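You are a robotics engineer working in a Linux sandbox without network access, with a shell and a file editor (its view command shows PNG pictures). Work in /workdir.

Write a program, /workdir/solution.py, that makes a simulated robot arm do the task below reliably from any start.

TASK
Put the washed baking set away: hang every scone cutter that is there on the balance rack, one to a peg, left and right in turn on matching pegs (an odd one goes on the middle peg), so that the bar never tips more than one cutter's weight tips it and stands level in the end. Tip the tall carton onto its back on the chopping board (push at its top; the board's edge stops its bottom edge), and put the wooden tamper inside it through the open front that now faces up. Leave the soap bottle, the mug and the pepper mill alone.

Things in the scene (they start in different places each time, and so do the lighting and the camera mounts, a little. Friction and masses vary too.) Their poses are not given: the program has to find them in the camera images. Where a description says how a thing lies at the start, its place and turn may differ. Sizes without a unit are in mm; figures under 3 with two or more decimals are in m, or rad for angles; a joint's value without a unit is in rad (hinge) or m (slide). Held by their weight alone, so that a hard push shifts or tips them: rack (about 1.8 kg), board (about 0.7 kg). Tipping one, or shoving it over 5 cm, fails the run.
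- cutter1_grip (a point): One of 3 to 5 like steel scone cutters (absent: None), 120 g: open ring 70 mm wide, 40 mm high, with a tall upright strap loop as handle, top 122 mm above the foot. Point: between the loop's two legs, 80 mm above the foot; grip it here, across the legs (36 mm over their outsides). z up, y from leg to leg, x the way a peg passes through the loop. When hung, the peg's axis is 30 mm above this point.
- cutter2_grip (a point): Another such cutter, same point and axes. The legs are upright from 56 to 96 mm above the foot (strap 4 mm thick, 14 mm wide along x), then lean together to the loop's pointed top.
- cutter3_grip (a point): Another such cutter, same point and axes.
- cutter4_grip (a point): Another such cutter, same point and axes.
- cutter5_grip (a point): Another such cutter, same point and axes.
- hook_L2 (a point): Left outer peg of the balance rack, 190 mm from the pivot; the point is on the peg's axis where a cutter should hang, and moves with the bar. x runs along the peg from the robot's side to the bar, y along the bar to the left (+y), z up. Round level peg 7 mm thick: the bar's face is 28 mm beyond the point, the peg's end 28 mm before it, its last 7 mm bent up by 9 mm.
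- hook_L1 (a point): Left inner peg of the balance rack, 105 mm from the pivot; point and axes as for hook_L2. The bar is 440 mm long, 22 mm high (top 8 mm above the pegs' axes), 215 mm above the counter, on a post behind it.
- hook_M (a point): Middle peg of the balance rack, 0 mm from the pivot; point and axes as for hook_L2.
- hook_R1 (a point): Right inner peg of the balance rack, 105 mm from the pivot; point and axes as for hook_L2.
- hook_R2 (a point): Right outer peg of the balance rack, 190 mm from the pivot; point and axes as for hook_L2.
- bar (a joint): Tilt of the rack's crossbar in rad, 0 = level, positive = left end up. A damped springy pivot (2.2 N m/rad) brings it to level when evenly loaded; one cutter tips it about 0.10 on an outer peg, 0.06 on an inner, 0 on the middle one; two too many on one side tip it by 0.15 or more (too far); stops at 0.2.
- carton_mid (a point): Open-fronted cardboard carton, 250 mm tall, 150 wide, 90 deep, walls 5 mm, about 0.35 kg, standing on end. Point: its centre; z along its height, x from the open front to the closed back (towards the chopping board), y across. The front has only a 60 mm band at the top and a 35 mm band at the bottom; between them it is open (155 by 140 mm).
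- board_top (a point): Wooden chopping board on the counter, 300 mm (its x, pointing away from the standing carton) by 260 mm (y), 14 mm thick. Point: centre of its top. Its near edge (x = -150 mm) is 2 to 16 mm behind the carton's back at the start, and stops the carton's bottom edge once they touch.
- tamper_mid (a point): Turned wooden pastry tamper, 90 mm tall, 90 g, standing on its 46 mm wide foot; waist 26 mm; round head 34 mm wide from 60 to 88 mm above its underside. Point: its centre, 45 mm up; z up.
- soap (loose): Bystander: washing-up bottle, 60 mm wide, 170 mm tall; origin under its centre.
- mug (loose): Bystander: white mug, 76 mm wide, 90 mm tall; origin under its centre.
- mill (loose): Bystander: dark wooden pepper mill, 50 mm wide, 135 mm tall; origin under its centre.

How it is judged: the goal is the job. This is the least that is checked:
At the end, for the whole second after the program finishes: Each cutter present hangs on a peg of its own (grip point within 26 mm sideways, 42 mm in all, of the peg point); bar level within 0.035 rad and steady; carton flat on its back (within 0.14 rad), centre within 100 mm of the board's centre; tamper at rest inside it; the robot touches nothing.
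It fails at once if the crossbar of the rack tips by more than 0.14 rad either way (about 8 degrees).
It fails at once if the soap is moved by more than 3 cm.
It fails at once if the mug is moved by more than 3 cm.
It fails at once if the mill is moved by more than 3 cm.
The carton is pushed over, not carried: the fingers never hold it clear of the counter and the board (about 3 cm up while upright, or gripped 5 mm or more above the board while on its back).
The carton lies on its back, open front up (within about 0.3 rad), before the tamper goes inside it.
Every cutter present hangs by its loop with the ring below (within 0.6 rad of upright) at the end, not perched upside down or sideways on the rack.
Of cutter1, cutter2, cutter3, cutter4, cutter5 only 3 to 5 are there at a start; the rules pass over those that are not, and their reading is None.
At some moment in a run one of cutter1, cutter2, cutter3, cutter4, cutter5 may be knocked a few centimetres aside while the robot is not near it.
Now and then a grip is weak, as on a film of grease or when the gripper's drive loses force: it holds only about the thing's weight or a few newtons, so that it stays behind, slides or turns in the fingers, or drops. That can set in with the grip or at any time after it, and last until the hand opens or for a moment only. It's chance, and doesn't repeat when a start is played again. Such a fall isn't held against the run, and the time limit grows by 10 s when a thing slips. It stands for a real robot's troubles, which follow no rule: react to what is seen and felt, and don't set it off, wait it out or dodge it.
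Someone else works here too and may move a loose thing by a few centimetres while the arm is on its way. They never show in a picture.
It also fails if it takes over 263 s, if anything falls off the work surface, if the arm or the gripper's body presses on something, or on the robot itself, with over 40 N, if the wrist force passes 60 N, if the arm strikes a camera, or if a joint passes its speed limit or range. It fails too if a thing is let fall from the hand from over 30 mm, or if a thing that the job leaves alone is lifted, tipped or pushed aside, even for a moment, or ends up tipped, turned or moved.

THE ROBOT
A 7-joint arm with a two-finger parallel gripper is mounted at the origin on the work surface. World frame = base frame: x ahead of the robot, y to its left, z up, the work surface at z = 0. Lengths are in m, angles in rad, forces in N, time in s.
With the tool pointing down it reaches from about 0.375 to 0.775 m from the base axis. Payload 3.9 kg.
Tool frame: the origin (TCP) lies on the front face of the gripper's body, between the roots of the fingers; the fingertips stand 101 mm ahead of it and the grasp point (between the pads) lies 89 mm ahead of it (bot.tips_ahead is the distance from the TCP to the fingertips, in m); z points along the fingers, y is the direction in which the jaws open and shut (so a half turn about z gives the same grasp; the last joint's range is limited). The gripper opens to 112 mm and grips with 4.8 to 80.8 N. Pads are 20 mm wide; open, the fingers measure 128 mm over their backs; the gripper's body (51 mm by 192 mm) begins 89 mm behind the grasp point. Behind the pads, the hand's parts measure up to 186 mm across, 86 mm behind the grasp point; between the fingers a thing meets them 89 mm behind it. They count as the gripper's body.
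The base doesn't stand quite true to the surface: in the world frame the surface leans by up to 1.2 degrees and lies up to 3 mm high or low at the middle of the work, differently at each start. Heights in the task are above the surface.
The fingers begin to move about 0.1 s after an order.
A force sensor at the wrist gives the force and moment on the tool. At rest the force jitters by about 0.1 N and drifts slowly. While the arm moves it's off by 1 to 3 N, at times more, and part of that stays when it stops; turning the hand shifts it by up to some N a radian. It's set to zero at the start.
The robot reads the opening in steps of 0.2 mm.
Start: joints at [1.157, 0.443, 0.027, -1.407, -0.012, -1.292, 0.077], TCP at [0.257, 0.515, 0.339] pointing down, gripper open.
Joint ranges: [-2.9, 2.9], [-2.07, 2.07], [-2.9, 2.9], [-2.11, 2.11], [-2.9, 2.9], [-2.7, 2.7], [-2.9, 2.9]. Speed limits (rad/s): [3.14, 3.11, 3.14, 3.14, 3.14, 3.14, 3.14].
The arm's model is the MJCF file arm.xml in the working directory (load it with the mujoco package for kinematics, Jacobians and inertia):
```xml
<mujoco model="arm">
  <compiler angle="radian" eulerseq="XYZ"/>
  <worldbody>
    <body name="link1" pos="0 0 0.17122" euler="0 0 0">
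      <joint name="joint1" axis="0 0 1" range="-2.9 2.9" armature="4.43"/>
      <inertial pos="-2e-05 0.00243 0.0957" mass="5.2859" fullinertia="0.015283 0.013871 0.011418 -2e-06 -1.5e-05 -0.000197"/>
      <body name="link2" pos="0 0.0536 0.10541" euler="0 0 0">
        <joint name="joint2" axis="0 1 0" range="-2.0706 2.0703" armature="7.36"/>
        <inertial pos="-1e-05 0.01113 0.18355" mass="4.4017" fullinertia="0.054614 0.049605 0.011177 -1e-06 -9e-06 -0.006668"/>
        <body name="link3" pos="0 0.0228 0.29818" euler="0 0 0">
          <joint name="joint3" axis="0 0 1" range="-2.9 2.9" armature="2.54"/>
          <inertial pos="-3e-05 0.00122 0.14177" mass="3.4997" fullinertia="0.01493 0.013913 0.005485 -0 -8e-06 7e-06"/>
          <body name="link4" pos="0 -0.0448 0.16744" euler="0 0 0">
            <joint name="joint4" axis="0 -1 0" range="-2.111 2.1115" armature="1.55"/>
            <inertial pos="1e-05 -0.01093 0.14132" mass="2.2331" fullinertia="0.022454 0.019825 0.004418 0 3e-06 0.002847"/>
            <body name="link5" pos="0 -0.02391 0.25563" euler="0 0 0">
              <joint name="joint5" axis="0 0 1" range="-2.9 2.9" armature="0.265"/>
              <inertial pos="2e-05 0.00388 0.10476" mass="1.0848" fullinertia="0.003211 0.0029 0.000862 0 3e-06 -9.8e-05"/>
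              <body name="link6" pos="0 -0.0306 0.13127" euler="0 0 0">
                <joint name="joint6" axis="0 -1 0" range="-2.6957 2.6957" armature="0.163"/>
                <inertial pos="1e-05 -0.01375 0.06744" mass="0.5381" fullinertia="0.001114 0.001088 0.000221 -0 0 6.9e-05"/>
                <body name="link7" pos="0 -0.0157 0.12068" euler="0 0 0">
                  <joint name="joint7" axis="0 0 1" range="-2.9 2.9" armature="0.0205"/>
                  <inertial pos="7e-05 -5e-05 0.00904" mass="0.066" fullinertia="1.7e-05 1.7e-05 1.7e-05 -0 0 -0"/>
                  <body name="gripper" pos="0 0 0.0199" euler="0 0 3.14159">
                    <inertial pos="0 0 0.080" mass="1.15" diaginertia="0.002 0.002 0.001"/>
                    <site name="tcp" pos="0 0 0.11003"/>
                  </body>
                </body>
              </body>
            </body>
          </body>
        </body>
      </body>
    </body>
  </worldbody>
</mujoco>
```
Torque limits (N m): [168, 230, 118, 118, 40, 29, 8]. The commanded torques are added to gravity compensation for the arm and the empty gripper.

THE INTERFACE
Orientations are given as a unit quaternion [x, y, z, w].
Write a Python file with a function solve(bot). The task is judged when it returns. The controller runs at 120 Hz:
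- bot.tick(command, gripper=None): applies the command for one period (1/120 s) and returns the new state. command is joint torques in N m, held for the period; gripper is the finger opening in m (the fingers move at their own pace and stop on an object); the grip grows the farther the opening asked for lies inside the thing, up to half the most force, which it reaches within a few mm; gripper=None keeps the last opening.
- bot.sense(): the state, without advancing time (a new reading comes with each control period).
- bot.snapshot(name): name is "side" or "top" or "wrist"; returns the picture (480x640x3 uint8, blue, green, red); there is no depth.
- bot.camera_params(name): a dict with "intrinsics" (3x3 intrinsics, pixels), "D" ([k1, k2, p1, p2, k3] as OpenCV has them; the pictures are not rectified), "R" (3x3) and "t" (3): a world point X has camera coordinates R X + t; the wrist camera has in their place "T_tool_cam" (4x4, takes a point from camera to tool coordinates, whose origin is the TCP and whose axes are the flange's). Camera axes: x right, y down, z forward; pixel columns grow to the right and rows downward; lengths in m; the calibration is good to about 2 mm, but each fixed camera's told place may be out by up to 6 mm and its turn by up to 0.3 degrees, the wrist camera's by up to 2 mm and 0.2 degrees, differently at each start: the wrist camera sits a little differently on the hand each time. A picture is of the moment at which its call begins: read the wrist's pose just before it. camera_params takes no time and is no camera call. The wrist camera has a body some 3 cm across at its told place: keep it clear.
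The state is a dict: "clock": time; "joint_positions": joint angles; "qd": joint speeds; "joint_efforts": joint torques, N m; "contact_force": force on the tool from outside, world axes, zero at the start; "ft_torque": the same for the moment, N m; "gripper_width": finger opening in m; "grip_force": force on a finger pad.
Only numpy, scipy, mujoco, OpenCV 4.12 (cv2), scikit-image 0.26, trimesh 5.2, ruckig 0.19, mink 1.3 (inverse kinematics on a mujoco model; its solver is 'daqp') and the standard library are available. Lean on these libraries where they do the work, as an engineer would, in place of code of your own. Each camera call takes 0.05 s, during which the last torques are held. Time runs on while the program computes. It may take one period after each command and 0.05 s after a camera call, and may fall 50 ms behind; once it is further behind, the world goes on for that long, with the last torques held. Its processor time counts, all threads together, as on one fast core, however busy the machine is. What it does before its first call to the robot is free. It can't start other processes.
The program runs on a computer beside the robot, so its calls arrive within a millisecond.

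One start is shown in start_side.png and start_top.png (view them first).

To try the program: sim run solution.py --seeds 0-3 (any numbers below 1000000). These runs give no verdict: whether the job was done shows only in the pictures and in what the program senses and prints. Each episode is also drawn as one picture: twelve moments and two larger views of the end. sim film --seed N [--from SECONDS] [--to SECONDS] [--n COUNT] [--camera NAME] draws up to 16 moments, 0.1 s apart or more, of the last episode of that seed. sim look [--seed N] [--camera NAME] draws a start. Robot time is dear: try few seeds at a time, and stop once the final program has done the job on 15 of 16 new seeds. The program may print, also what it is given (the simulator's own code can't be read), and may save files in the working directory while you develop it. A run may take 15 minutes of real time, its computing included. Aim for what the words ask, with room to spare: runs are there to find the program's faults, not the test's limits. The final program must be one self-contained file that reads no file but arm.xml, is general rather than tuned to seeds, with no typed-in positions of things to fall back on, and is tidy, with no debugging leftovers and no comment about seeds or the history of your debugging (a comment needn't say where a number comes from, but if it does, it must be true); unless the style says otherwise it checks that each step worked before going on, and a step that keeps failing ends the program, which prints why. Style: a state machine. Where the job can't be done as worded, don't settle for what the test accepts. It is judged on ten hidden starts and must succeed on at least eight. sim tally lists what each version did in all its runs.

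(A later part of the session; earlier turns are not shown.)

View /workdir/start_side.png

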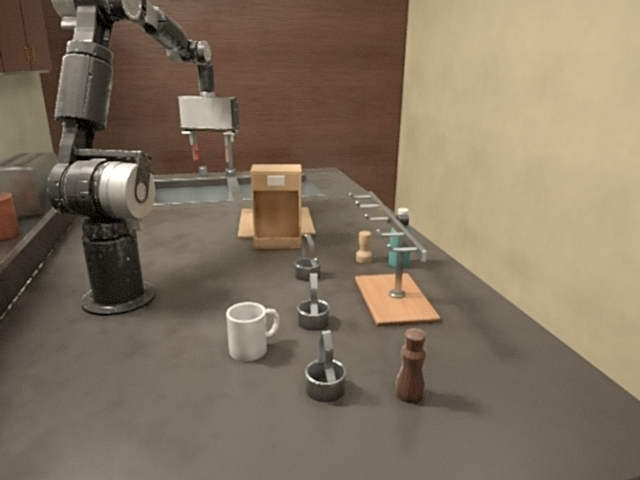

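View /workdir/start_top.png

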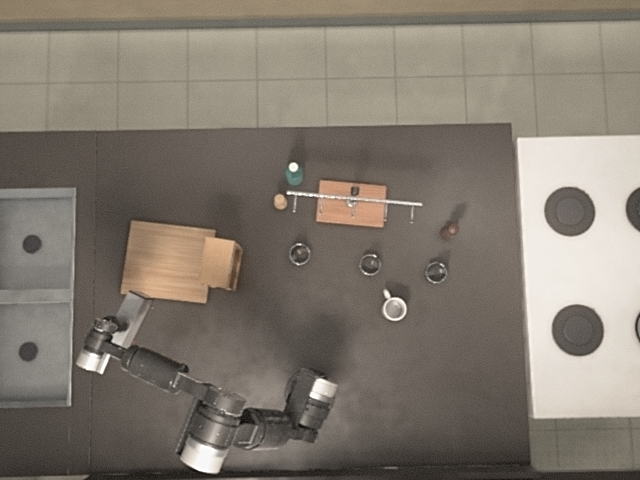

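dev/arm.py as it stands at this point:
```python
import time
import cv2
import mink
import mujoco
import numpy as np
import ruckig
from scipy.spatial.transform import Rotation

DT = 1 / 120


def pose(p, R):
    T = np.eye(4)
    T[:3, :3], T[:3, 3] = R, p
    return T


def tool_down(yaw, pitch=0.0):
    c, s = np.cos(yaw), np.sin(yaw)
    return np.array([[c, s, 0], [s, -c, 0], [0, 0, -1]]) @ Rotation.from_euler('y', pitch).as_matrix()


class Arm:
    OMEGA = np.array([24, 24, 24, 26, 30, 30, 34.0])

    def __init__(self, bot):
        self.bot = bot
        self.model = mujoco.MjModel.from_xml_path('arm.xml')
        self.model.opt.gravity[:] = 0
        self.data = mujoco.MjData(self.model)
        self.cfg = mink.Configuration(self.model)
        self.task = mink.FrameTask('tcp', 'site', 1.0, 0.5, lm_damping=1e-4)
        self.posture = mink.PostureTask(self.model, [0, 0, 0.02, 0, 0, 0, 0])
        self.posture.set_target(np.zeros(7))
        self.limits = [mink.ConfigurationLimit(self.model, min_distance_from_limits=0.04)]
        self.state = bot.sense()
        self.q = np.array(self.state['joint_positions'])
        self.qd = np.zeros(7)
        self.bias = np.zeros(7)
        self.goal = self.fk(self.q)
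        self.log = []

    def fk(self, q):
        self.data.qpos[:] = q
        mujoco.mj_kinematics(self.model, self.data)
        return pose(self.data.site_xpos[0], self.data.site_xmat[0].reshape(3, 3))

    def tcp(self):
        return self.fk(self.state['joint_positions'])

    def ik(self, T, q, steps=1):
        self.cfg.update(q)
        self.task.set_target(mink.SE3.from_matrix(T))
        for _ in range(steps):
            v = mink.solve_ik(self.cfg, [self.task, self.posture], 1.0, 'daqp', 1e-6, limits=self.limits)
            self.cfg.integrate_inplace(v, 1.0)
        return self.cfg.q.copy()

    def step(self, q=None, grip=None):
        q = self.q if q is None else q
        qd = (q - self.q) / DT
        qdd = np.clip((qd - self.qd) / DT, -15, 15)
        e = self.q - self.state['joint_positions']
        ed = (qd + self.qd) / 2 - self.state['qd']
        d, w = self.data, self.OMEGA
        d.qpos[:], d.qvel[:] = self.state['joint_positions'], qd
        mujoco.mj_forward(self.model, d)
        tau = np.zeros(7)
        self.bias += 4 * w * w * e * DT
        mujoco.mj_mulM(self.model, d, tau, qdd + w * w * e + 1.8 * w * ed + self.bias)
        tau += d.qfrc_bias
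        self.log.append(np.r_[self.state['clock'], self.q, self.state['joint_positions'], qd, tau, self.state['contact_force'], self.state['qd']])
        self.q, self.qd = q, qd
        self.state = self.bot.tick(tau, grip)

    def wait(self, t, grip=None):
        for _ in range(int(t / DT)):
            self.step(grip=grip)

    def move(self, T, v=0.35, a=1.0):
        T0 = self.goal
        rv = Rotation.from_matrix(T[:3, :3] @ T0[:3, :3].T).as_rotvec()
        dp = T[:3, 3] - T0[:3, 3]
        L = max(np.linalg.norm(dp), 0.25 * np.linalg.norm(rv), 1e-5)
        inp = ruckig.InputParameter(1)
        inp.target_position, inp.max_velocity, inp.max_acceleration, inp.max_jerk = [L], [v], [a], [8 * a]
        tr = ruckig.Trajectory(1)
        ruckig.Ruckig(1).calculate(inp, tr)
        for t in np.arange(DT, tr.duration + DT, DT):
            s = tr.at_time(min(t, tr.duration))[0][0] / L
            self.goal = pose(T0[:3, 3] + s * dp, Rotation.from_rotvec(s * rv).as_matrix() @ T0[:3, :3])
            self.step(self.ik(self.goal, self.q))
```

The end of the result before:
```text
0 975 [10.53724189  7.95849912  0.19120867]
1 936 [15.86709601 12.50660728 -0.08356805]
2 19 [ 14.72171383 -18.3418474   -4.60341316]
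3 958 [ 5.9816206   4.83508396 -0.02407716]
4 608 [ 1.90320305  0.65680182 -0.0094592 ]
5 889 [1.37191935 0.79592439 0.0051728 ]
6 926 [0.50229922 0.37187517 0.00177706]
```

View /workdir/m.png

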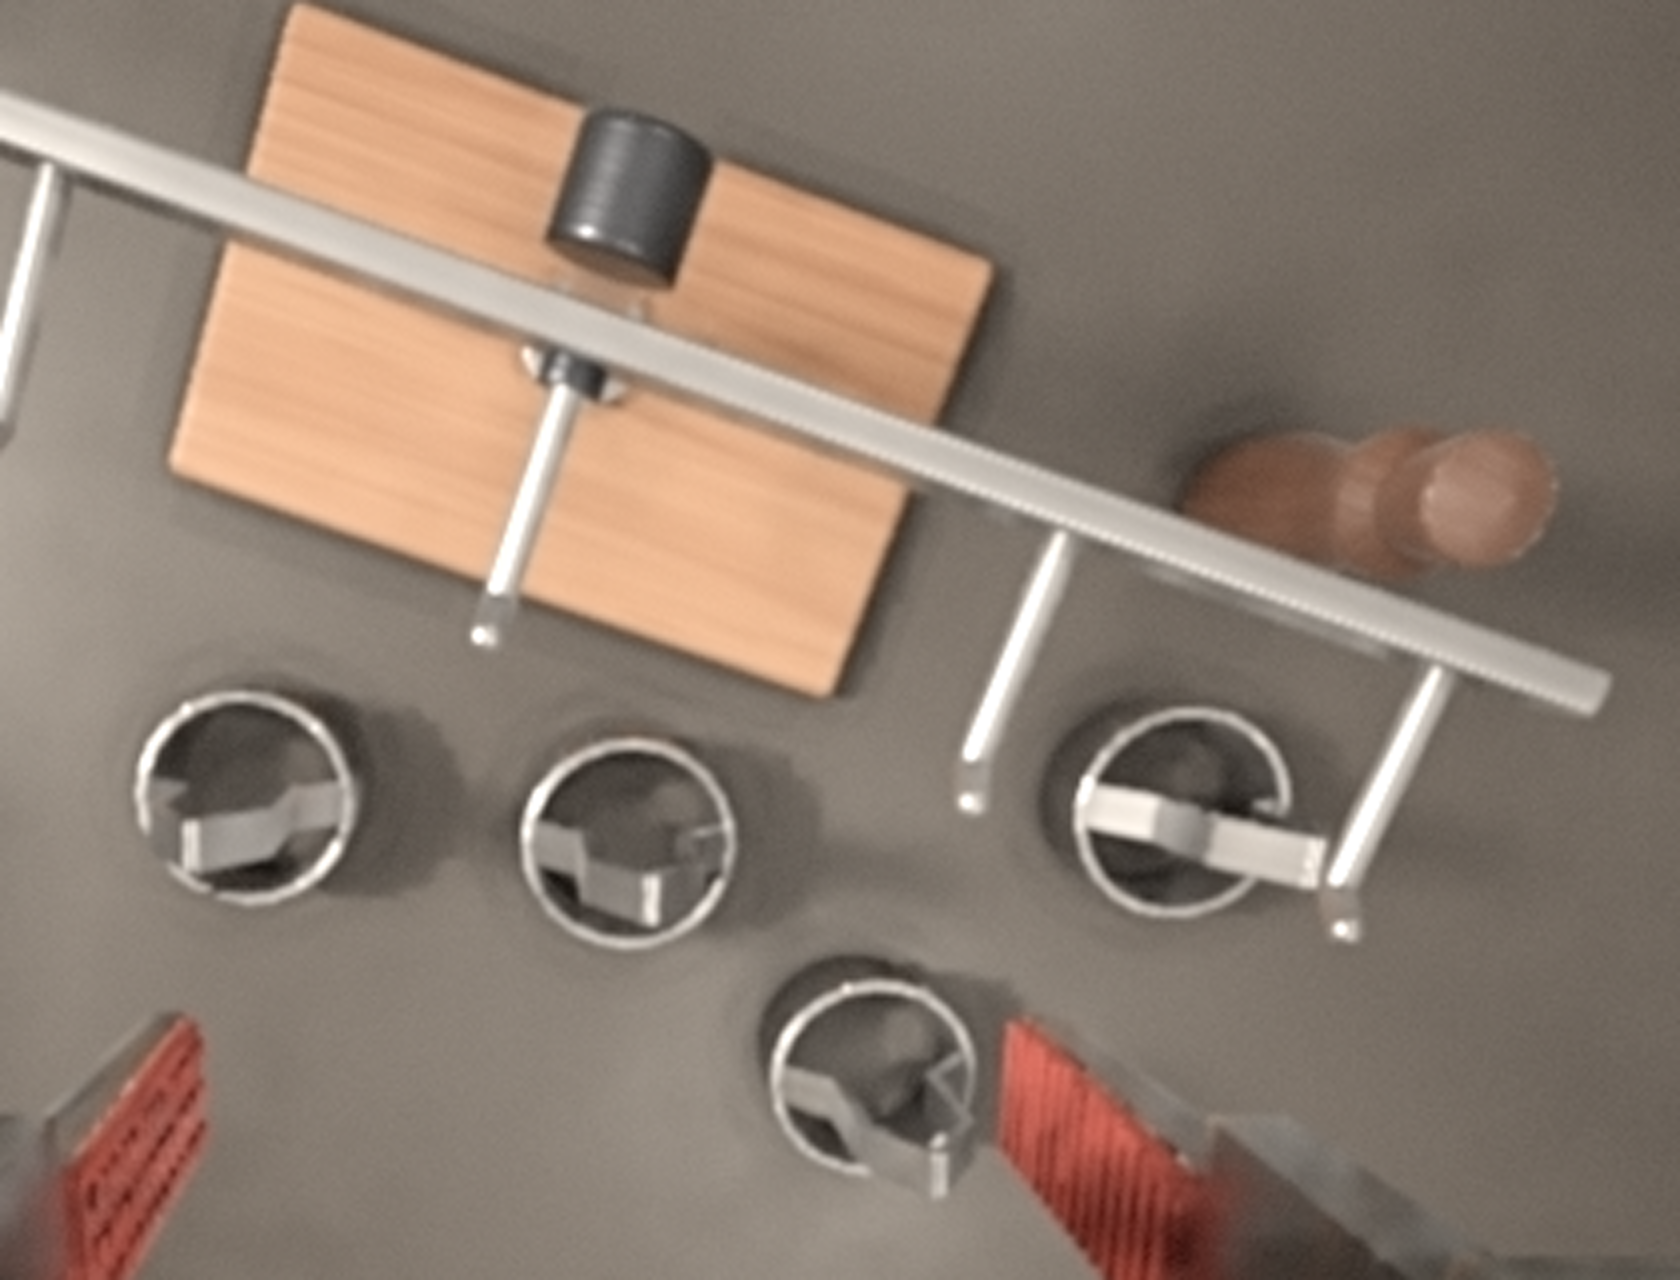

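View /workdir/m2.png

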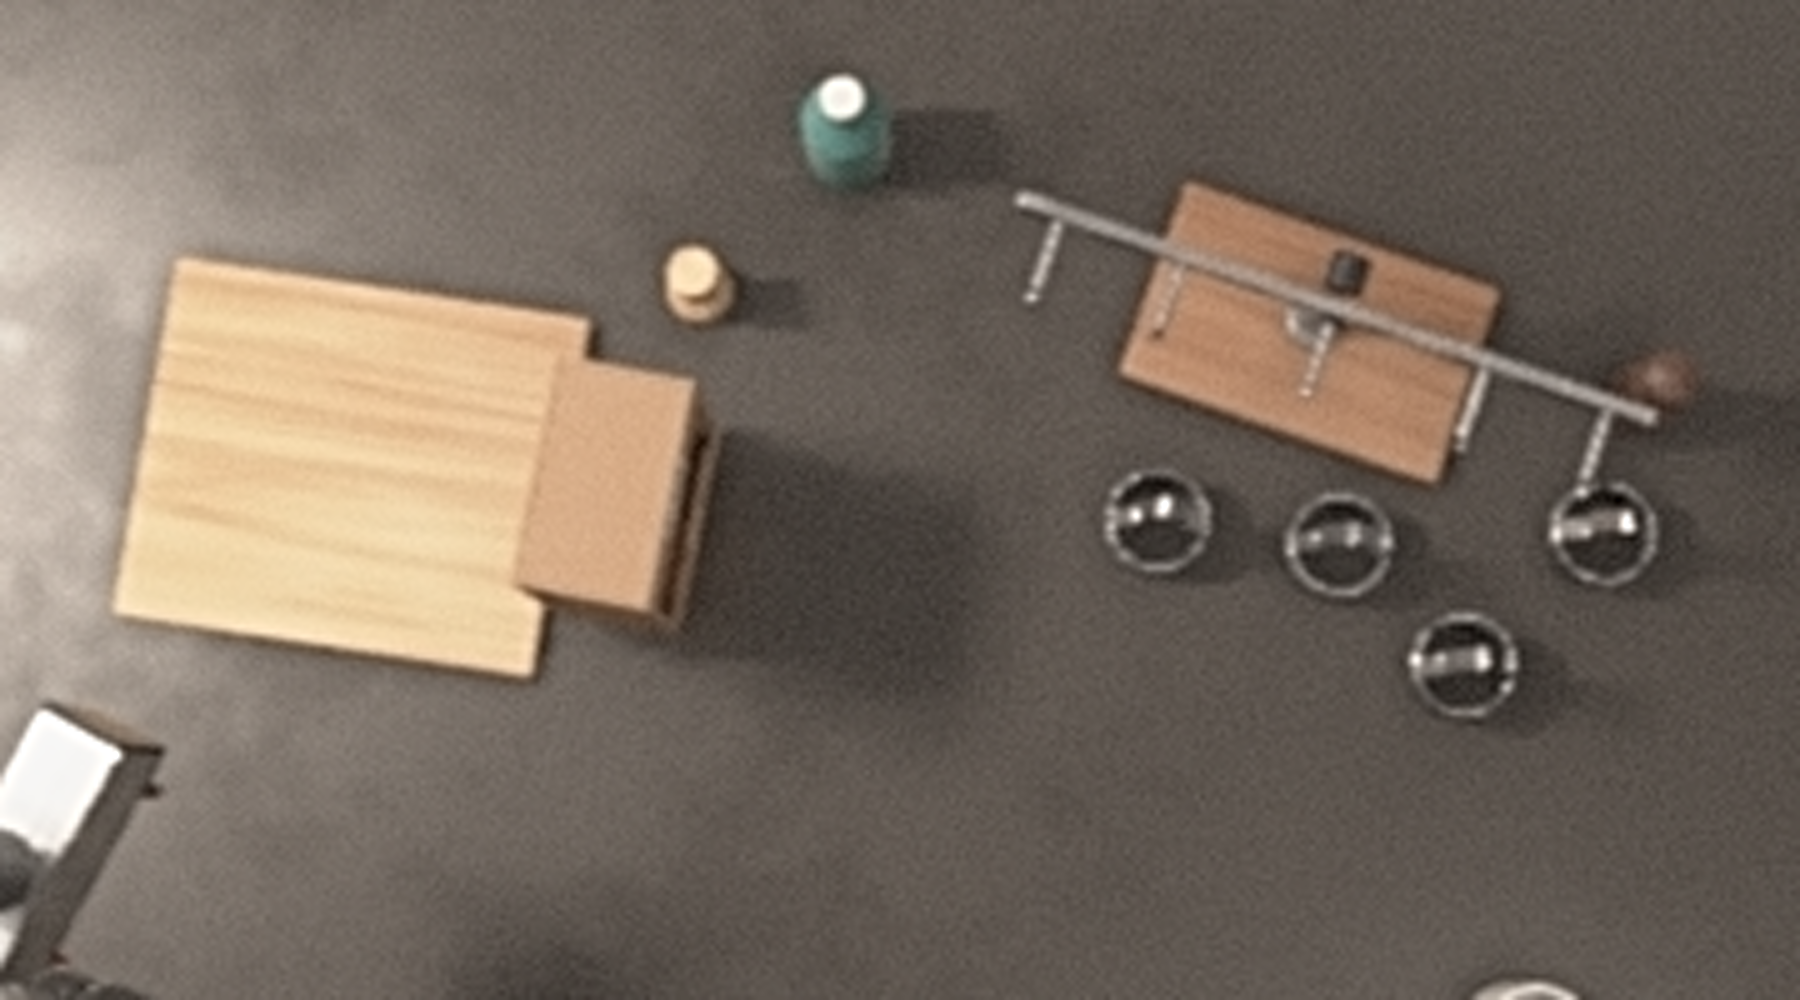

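```bash
cd /workdir; python3 - <<'E'
s=open('dev/arm.py').read()
s=s.replace("        tau += d.qfrc_bias\n","        tau += d.qfrc_bias + self.COULOMB * np.tanh(qd / 0.01) + self.VISCOUS * qd\n")
s=s.replace("    def __init__(self, bot):","    COULOMB = np.array([9.5, 14, 5, 5.4, 1.7, 1.25, 0.45])\n    VISCOUS = np.array([8, 12, 5, 4.8, 0.7, 0.8, 0.37])\n\n    def __init__(self, bot):")
s=s.replace("[24, 24, 24, 26, 30, 30, 34.0]","[26, 26, 26, 28, 34, 34, 40.0]")
s=s.replace("        self.goal = self.fk(self.q)\n","        self.goal = self.fk(self.q)\n        self.q = self.q\n")
s=s.replace("[0, 0, 0.02, 0, 0, 0, 0]","[0, 0, 0.003, 0, 0, 0, 0]").replace("'daqp', 1e-6","'daqp', 1e-4")
open('dev/arm.py','w').write(s)
E
cat dev/arm.py - > dev/p1.py <<'E'

import pickle, os
def solve(bot):
    a = Arm(bot)
    out = dict(cams={n: bot.camera_params(n) for n in ('side','top','wrist')}, shots=[])
    def shot(n):
        T = a.tcp(); im = bot.snapshot(n); a.state = bot.sense(); out['shots'].append((n, T, im)); a.wait(0.02)
    shot('top'); shot('side'); shot('wrist')
    a.move(pose([0.257,0.514,0.42], tool_down(1.1)))
    for p,y,pi in [([0.47,0.2,0.42],1.57,0.1),([0.57,0.10,0.42],0,0),([0.53,-0.12,0.42],0,0),([0.50,-0.30,0.42],0,0),([0.42,-0.15,0.40],0,0)]:
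        a.move(pose(p,tool_down(y,pi)),0.45,1.3)
        a.wait(0.2)
        shot('wrist')
    shot('top')
    out['log']=L=np.array(a.log)
    e=L[60:,1:8]-L[60:,8:15];print(np.round(1e3*np.abs(e).max(0),1),np.round(1e3*e.std(0),1))
    fn=f'data/s_{int(abs(out["cams"]["top"]["t"][0])*1e6)}.pkl'; print(fn)
    pickle.dump(out,open(fn,'wb'))
E
time sim run dev/p1.py --seeds 4-11
```

```text
seed 4: ran (9.02 s)
  peaks (forces smoothed over 0.04 s; joint_speed as a share of its limit): {'wrist_N': 1.64, 'joint_speed': 0.5}
  printed:
    [0.6 1.  1.  1.5 3.  2.  3.2] [0.2 0.3 0.4 0.4 1.1 0.6 1.2]
    data/s_32848.pkl
seed 5: ran (9.02 s)
  peaks (forces smoothed over 0.04 s; joint_speed as a share of its limit): {'wrist_N': 1.65, 'joint_speed': 0.5}
  printed:
    [0.6 1.1 1.  1.5 3.  2.  3.2] [0.2 0.3 0.4 0.4 1.1 0.6 1.2]
    data/s_34807.pkl
seed 6: ran (9.02 s)
  peaks (forces smoothed over 0.04 s; joint_speed as a share of its limit): {'wrist_N': 1.64, 'joint_speed': 0.5}
  printed:
    [0.6 1.1 1.  1.5 3.  2.  3.2] [0.2 0.3 0.4 0.4 1.1 0.6 1.2]
    data/s_59610.pkl
seed 7: ran (9.02 s)
  peaks (forces smoothed over 0.04 s; joint_speed as a share of its limit): {'wrist_N': 1.64, 'joint_speed': 0.5}
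  printed:
    [0.6 1.  1.  1.5 3.  2.  3.2] [0.2 0.3 0.4 0.4 1.1 0.6 1.2]
    data/s_37760.pkl
seed 8: ran (9.02 s)
  peaks (forces smoothed over 0.04 s; joint_speed as a share of its limit): {'wrist_N': 1.64, 'joint_speed': 0.5}
  printed:
    [0.6 1.  1.  1.5 3.  2.  3.2] [0.2 0.3 0.4 0.4 1.1 0.6 1.2]
    data/s_66511.pkl
seed 9: ran (9.02 s)
  peaks (forces smoothed over 0.04 s; joint_speed as a share of its limit): {'wrist_N': 1.64, 'joint_speed': 0.5}
  printed:
    [0.6 1.  1.  1.5 3.  2.  3.2] [0.2 0.3 0.4 0.4 1.1 0.6 1.2]
    data/s_24948.pkl
seed 10: ran (9.02 s)
  peaks (forces smoothed over 0.04 s; joint_speed as a share of its limit): {'wrist_N': 1.64, 'joint_speed': 0.5}
  printed:
    [0.6 1.1 1.  1.5 3.  2.  3.2] [0.2 0.3 0.4 0.4 1.1 0.6 1.2]
    data/s_58380.pkl
seed 11: ran (9.02 s)
  peaks (forces smoothed over 0.04 s; joint_speed as a share of its limit): {'wrist_N': 1.65, 'joint_speed': 0.5}
  printed:
    [0.6 1.1 1.  1.5 3.  2.  3.2] [0.2 0.3 0.4 0.4 1.1 0.6 1.2]
    data/s_21074.pkl
seed 4 drawn, picture: /workdir/pics/film_10_4.png
seed 5 drawn, picture: /workdir/pics/film_10_5.png
seed 6 drawn, picture: /workdir/pics/film_10_6.png
seed 7 drawn, picture: /workdir/pics/film_10_7.png
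seed 8 drawn, picture: /workdir/pics/film_10_8.png
seed 9 drawn, picture: /workdir/pics/film_10_9.png
seed 10 drawn, picture: /workdir/pics/film_10_10.png
seed 11 drawn, picture: /workdir/pics/film_10_11.png
8 run

real	1m10.723s
user	0m0.074s
sys	0m0.026s
```

```bash
cd /workdir; i=4; for k in 32848 34807 59610 37760 66511 24948 58380 21074; do mv data/s_$k.pkl data/s$i.pkl; i=$((i+1)); done; mv data/p1_53232.pkl data/s2.pkl; python3 -c "
import pickle,cv2,numpy as np
for nm,ss in (('m',(4,5,6,7)),('m2',(8,9,10,11))):
  rows=[]
  for s in ss:
    o=pickle.load(open(f'data/s{s}.pkl','rb'))
    rows.append(np.hstack([cv2.resize(o['shots'][k][2][:350],None,fx=.78,fy=.78,interpolation=cv2.INTER_AREA) for k in (3,4,5,6)]))
  cv2.imwrite(nm+'.png',np.vstack(rows))
"
```

View /workdir/m.png

View /workdir/m2.png

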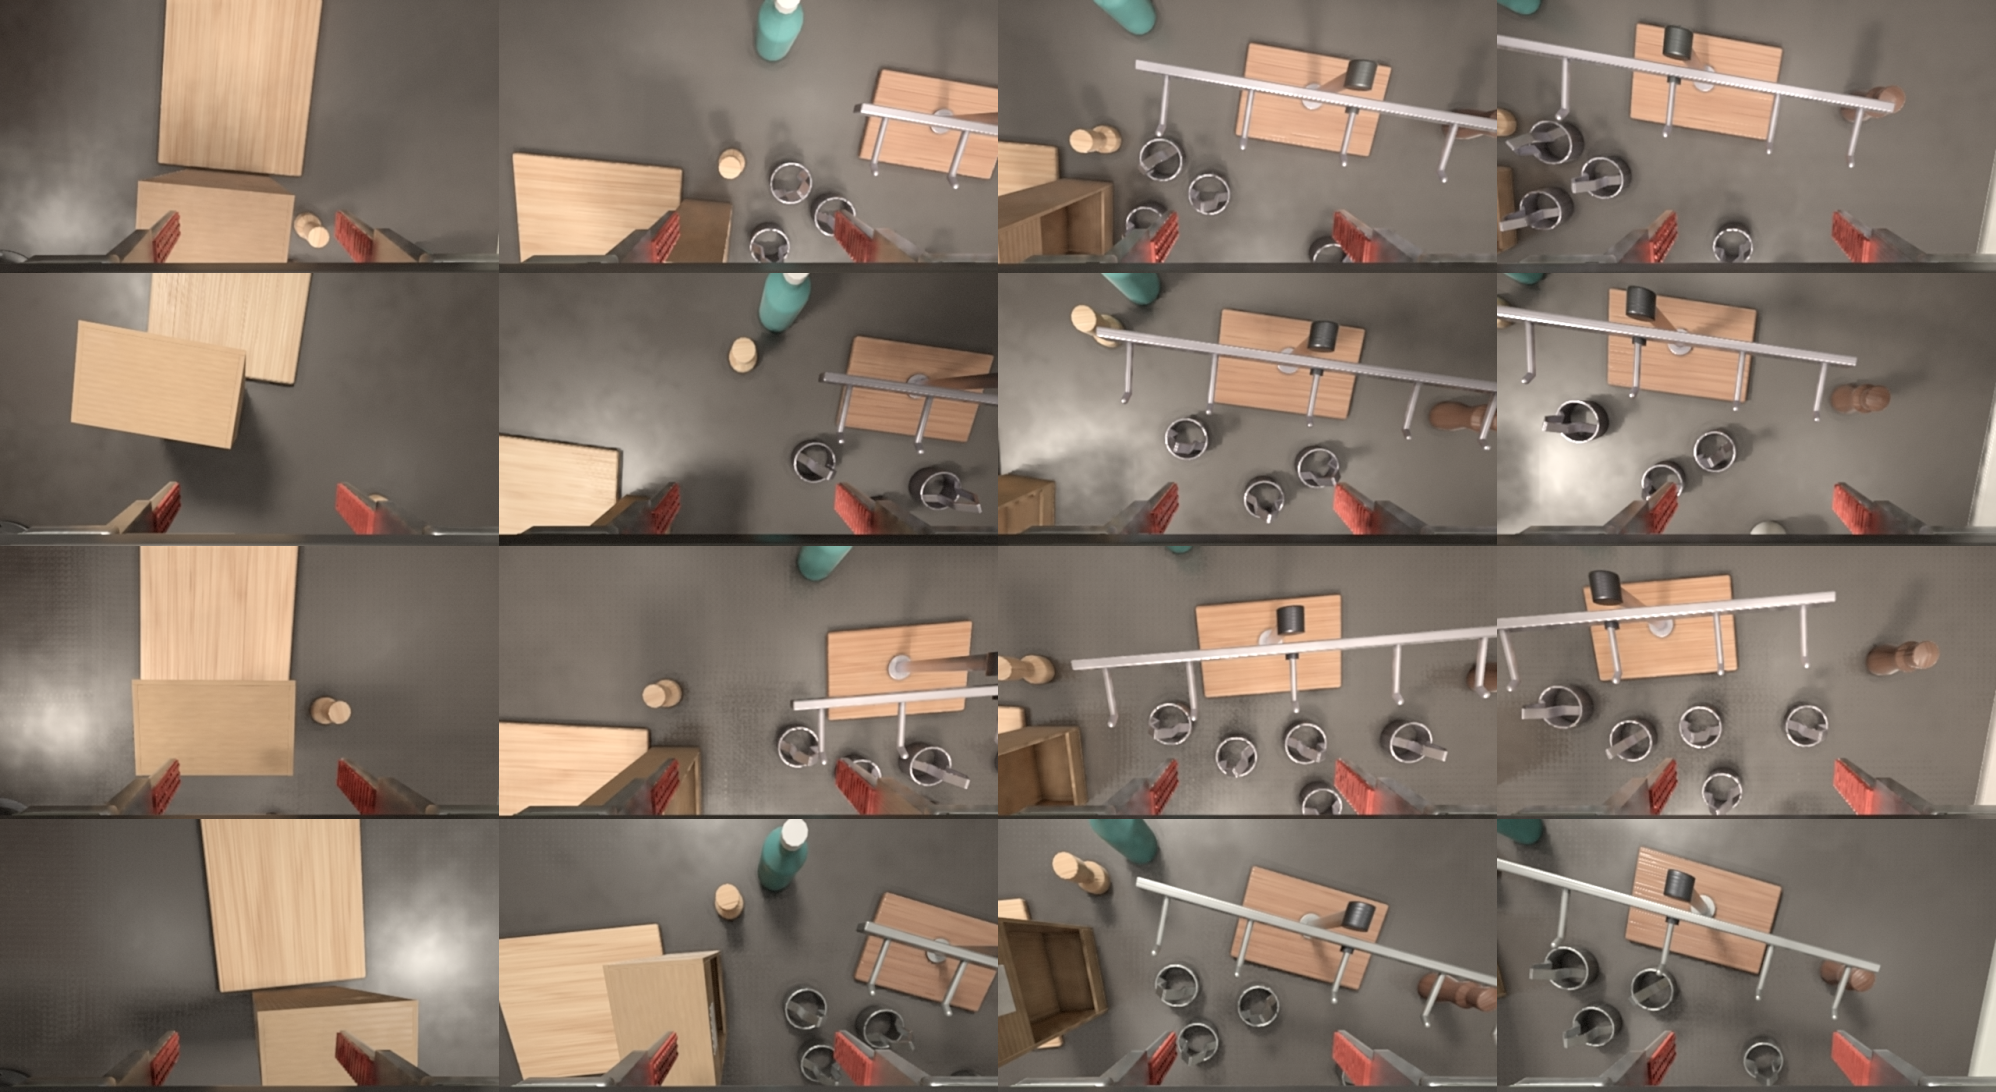

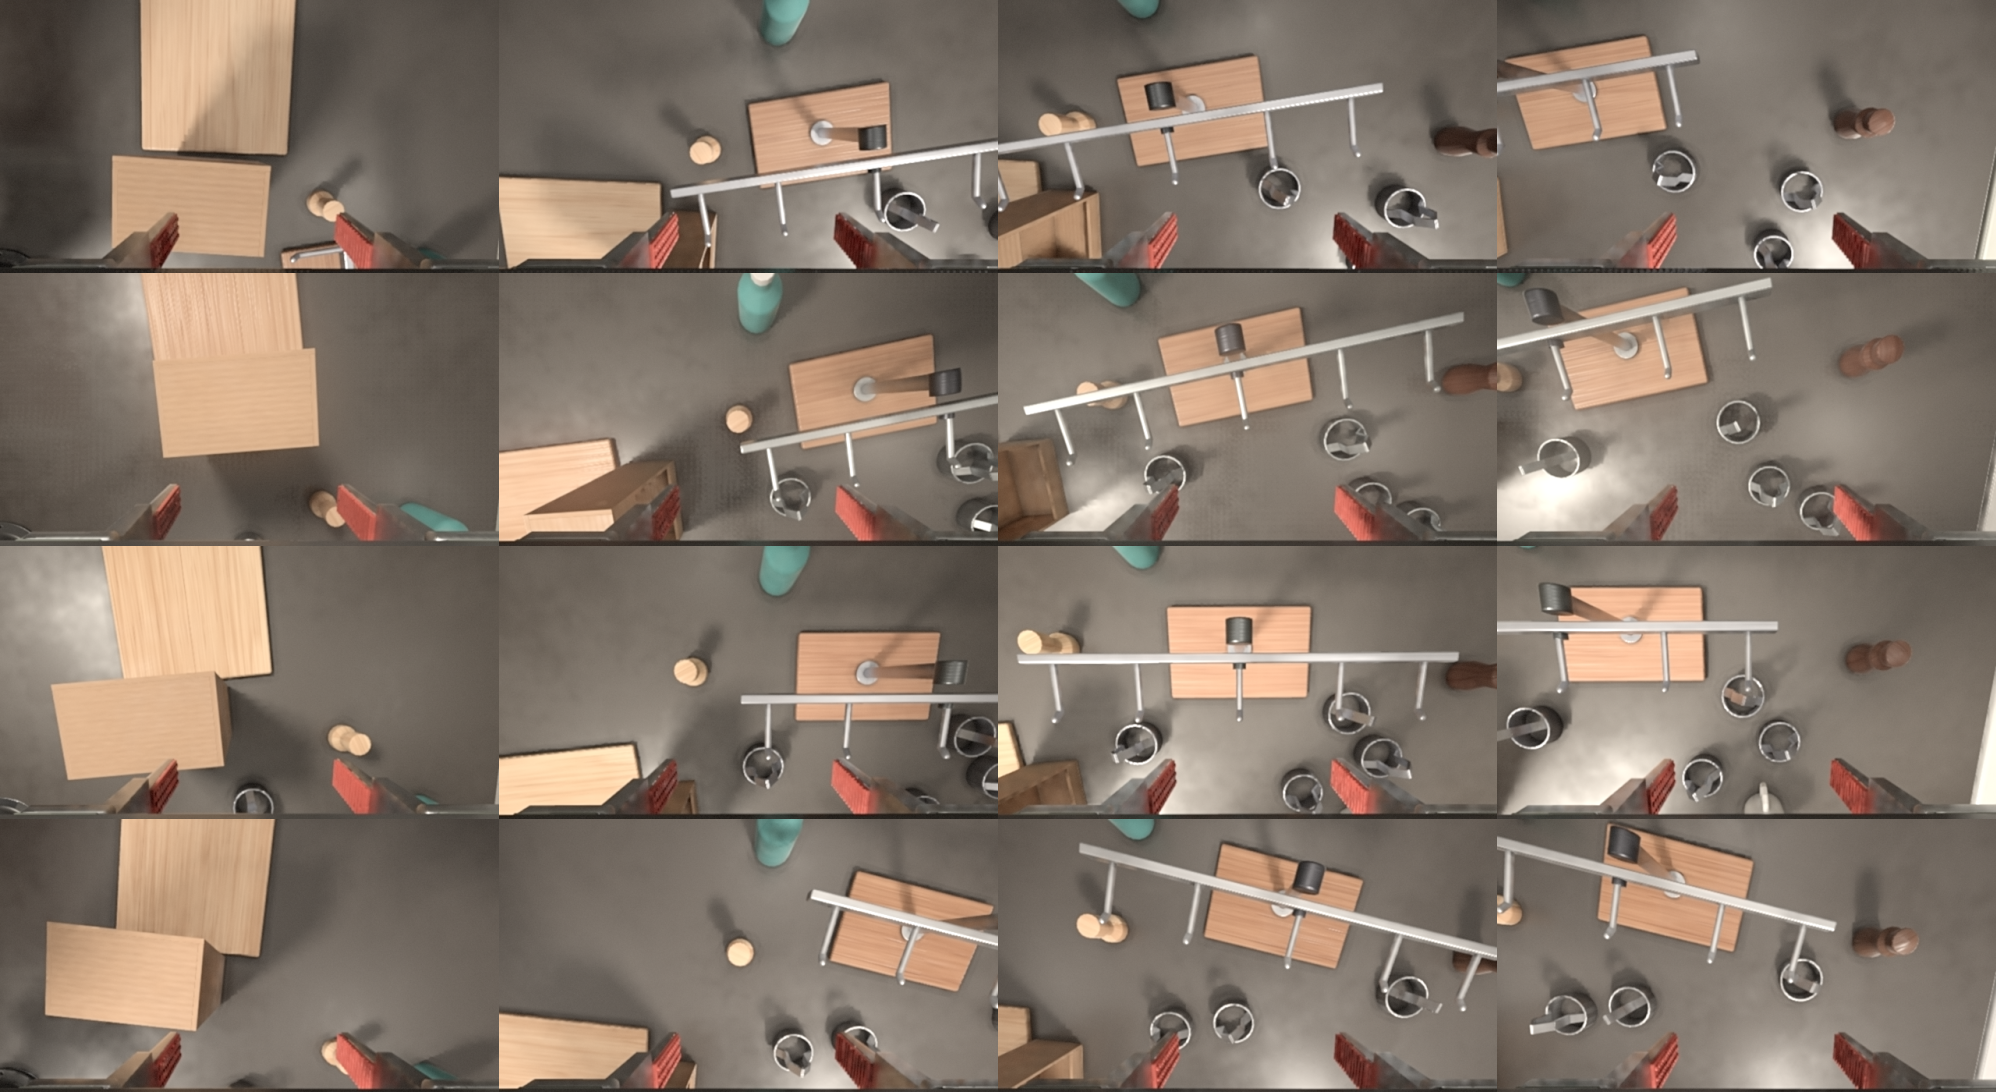

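```bash
cd /workdir; cat > dev/vis.py <<'E'
import itertools
import cv2
import numpy as np
from scipy.optimize import least_squares
from scipy.spatial.transform import Rotation

cv2.setNumThreads(1)


def frame(x=0.0, y=0.0, z=0.0, yaw=0.0, pitch=0.0, roll=0.0):
    cy, sy, cp, sp, cr, sr = np.cos(yaw), np.sin(yaw), np.cos(pitch), np.sin(pitch), np.cos(roll), np.sin(roll)
    return np.array([[cy * cp, cy * sp * sr - sy * cr, cy * sp * cr + sy * sr, x],
                     [sy * cp, sy * sp * sr + cy * cr, sy * sp * cr - cy * sr, y],
                     [-sp, cp * sr, cp * cr, z], [0, 0, 0, 1]])


def apply(T, points):
    return np.asarray(points) @ T[:3, :3].T + T[:3, 3]


inv = np.linalg.inv


class View:
    def __init__(self, image, K, D, T, hidden=None):
        self.image, self.K, self.D, self.T = image, np.asarray(K, float), np.asarray(D, float), T
        self.lab = cv2.cvtColor(image.astype(np.float32) / 255, cv2.COLOR_BGR2Lab)
        self.open = np.ones(image.shape[:2], np.float32)
        if hidden is not None:
            self.open[hidden] = 0
        smooth = cv2.GaussianBlur(self.lab, (0, 0), 0.7)
        gx, gy = (cv2.Sobel(smooth, cv2.CV_32F, *d, scale=1 / 8) for d in ((1, 0), (0, 1)))
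        self.tensor = cv2.merge([np.einsum('ijk,ijk->ij', a, b) for a, b in ((gx, gx), (gx, gy), (gy, gy))])
        light = cv2.GaussianBlur(self.lab[..., 0], (0, 0), 1.0)
        self.hessian = cv2.merge([cv2.Sobel(light, cv2.CV_32F, *d, scale=-1 / 4) for d in ((2, 0), (1, 1), (0, 2))])

    @property
    def eye(self):
        return self.T[:3, 3]

    def project(self, points):
        c = (np.asarray(points) - self.eye) @ self.T[:3, :3]
        xy = np.clip(c[..., :2] / np.maximum(c[..., 2:], 1e-3), -2, 2)
        r2 = (xy * xy).sum(-1, keepdims=True)
        return xy * (1 + r2 * (self.D[0] + r2 * self.D[1])) * self.K.diagonal()[:2] + self.K[:2, 2]

    def on_plane(self, pixels, z):
        xy = cv2.undistortPoints(np.asarray(pixels, float).reshape(-1, 1, 2), self.K, self.D)[:, 0]
        rays = np.c_[xy, np.ones(len(xy))] @ self.T[:3, :3].T
        return self.eye + rays * ((z - self.eye[2]) / rays[:, 2:])

    @staticmethod
    def sample(layer, uv):
        grid = uv.reshape(-1, uv.shape[-2], 2).astype(np.float32)
        values = np.concatenate([cv2.remap(layer, grid[i:i + 30000], None, cv2.INTER_LINEAR) for i in range(0, len(grid), 30000)])
        return values.reshape(uv.shape[:-1] + layer.shape[2:])

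    def normals(self, marks):
        uv = self.project(marks[..., 0, :])
        t = self.project(marks[..., 1, :]) - uv
        t /= np.linalg.norm(t, axis=-1, keepdims=True) + 1e-9
        return uv, np.stack([-t[..., 1], t[..., 0]], -1)

    def response(self, uv, n, ridge):
        J = self.sample(self.hessian if ridge else self.tensor, uv)
        across = J[..., 0] * n[..., 0] ** 2 + 2 * J[..., 1] * n[..., 0] * n[..., 1] + J[..., 2] * n[..., 1] ** 2
        along = J[..., 0] + J[..., 2] - across
        if not ridge:
            across, along = np.sqrt(np.abs(across)), np.sqrt(np.abs(along))
        return np.maximum(across - np.abs(along), 0) * (self.sample(self.open, uv) > 0.99)


def line(a, b, step):
    a, b = np.array(a, float), np.array(b, float)
    length = np.linalg.norm(b - a)
    n = max(int(length / step), 2)
    p = a + (np.arange(n)[:, None] + 0.5) / n * (b - a)
    return np.stack([p, p + (b - a) / length * 1e-3], 1)


def outline(corners, step):
    return np.concatenate([line(a, b, step) for a, b in zip(corners, np.roll(corners, -1, 0))])


def rectangle(x0, x1, y0, y1, z, step):
    return outline(np.array([[x0, y0, z], [x1, y0, z], [x1, y1, z], [x0, y1, z]]), step)


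def circle(radius, z, n):
    a = np.arange(n) * 2 * np.pi / n
    a = np.stack([a - 0.0, a + 0.002], 1)
    return np.stack([radius * np.cos(a), radius * np.sin(a), np.full_like(a, z)], -1)


def fit(views, model, p0, sigma, reaches=(6, 3, 2)):
    """model(p, view) -> (edge marks, ridge marks)"""
    p0, sigma = np.array(p0, float), np.array(sigma, float)
    p, free = p0.copy(), sigma > 0
    for reach in reaches:
        offsets = np.arange(-reach, reach + 0.01, 0.5)
        matches, seen = [], 0
        for view in views:
            parts = []
            for ridge, marks in enumerate(model(p, view)):
                if not len(marks):
                    continue
                uv, n = view.normals(marks)
                r = view.response(uv[:, None] + offsets[:, None] * n[:, None], n[:, None], ridge)
                peak = np.zeros_like(r, bool)
                peak[:, 1:-1] = (r[:, 1:-1] > r[:, :-2]) & (r[:, 1:-1] >= r[:, 2:]) & (r[:, :-2] > 0) & (r[:, 2:] > 0)
                merit = peak * r / (r + 3) * np.exp(-0.5 * (offsets / reach) ** 2)
                k, i = np.clip(merit.argmax(1), 1, len(offsets) - 2), np.arange(len(r))
                a, b, c = r[i, k - 1], r[i, k], r[i, k + 1]
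                shift = offsets[k] + np.clip(0.25 * (c - a) / np.maximum(2 * b - a - c, 1e-6), -0.25, 0.25)
                weight = peak[i, k] * (b > 0.6) * np.sqrt(b / (b + 3))
                parts.append(np.c_[uv + shift[:, None] * n, n, weight])
                seen += (view.sample(view.open, uv[None]) > 0.99).sum()
            matches.append(np.concatenate(parts))

        def errors(p):
            return np.concatenate([((view.project(np.concatenate([m[:, 0] for m in model(p, view) if len(m)])) - t[:, :2]) * t[:, 2:4]).sum(1)
                                   for view, t in zip(views, matches)])

        weights = np.concatenate([t[:, 4] for t in matches])

        def residuals(x):
            p[free] = p0[free] + x * sigma[free]
            e = errors(p)
            soft = reach / 4
            return np.r_[weights * e / (1 + (e / soft) ** 2) ** 0.35, x]

        residuals(least_squares(residuals, (p - p0)[free] / sigma[free], method='lm', max_nfev=8, ftol=1e-3, diff_step=None).x)
    good = (np.abs(errors(p)) < 1.0) & (weights > 0)
    return p, good.sum() / max(seen, 1), seen
E
cat > dev/util.py <<'E'
import pickle,sys
sys.path.insert(0,'dev')
from vis import *
np.set_printoptions(precision=4,suppress=True,linewidth=170)
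def hand_mask():
    m=np.zeros((480,640),np.uint8); m[330:]=1
    cv2.fillPoly(m,[np.array([[130,335],[175,292],[225,266],[240,280],[240,305],[215,345]]),np.array([[425,272],[440,266],[490,290],[515,292],[560,335],[450,345],[424,310]])],1)
    return m>0
def load(s):
    o=pickle.load(open(f'data/s{s}.pkl','rb')); V=[]
    for n,T,im in o['shots']:
        c=o['cams'][n]
        if n=='wrist': V.append(View(im,c['intrinsics'],c['D'],T@c['T_tool_cam'],hand_mask()))
        else:
            X=np.eye(4);X[:3,:3]=c['R'];X[:3,3]=c['t'];V.append(View(im,c['intrinsics'],c['D'],inv(X)))
    return V
def draw(v,marks,z=1,col=(0,255,0),im=None):
    if im is None: im=cv2.resize(v.image,None,fx=z,fy=z,interpolation=cv2.INTER_CUBIC)
    for m in marks:
        if len(m):
            for u in v.project(m[:,0]): cv2.circle(im,tuple(np.round((u+.5)*z-.5).astype(int).tolist()),1 if z>2 else 0,col,-1)
    return im
E
cat > dev/t1.py <<'E'
from util import *
rows=[];rows2=[]
for s in (2,4,5,6,7,8,9,10,11):
    v=load(s)[0]
    X,Y=np.meshgrid(np.arange(1.0,0.15,-0.002),np.arange(0.85,-0.7,-0.002),indexing='ij')
    uv=v.project(np.stack([X,Y,X*0+0.014],-1))
    lab=v.sample(cv2.GaussianBlur(v.lab,(0,0),.8),uv)
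    med=np.median(lab.reshape(-1,3),0); print(s,med)
    ab=lab[...,1:]
    rows.append(np.dstack([np.clip(128+5*(ab[...,0]),0,255),np.clip(6*(ab[...,1]),0,255),np.clip(np.hypot(ab[...,0],ab[...,1])/(lab[...,0]+16)*600,0,255)]).astype(np.uint8)[:,50:700])
cv2.imwrite('m.png',np.vstack([np.hstack(rows[i:i+3]) for i in (0,3,6)])[...,2])
E
python3 dev/t1.py
```

View /workdir/m.png

```text
2 [39.2948  2.0333  5.4435]
4 [43.2158  2.045   6.0632]
5 [41.2406  1.5344  5.0738]
6 [41.8828  1.9803  6.0146]
7 [41.2966  2.2524  4.6502]
8 [38.0901  1.5964  5.165 ]
9 [42.3532  2.1872  6.615 ]
10 [40.6398  2.1524  5.2353]
11 [41.0476  1.8803  6.1836]
```

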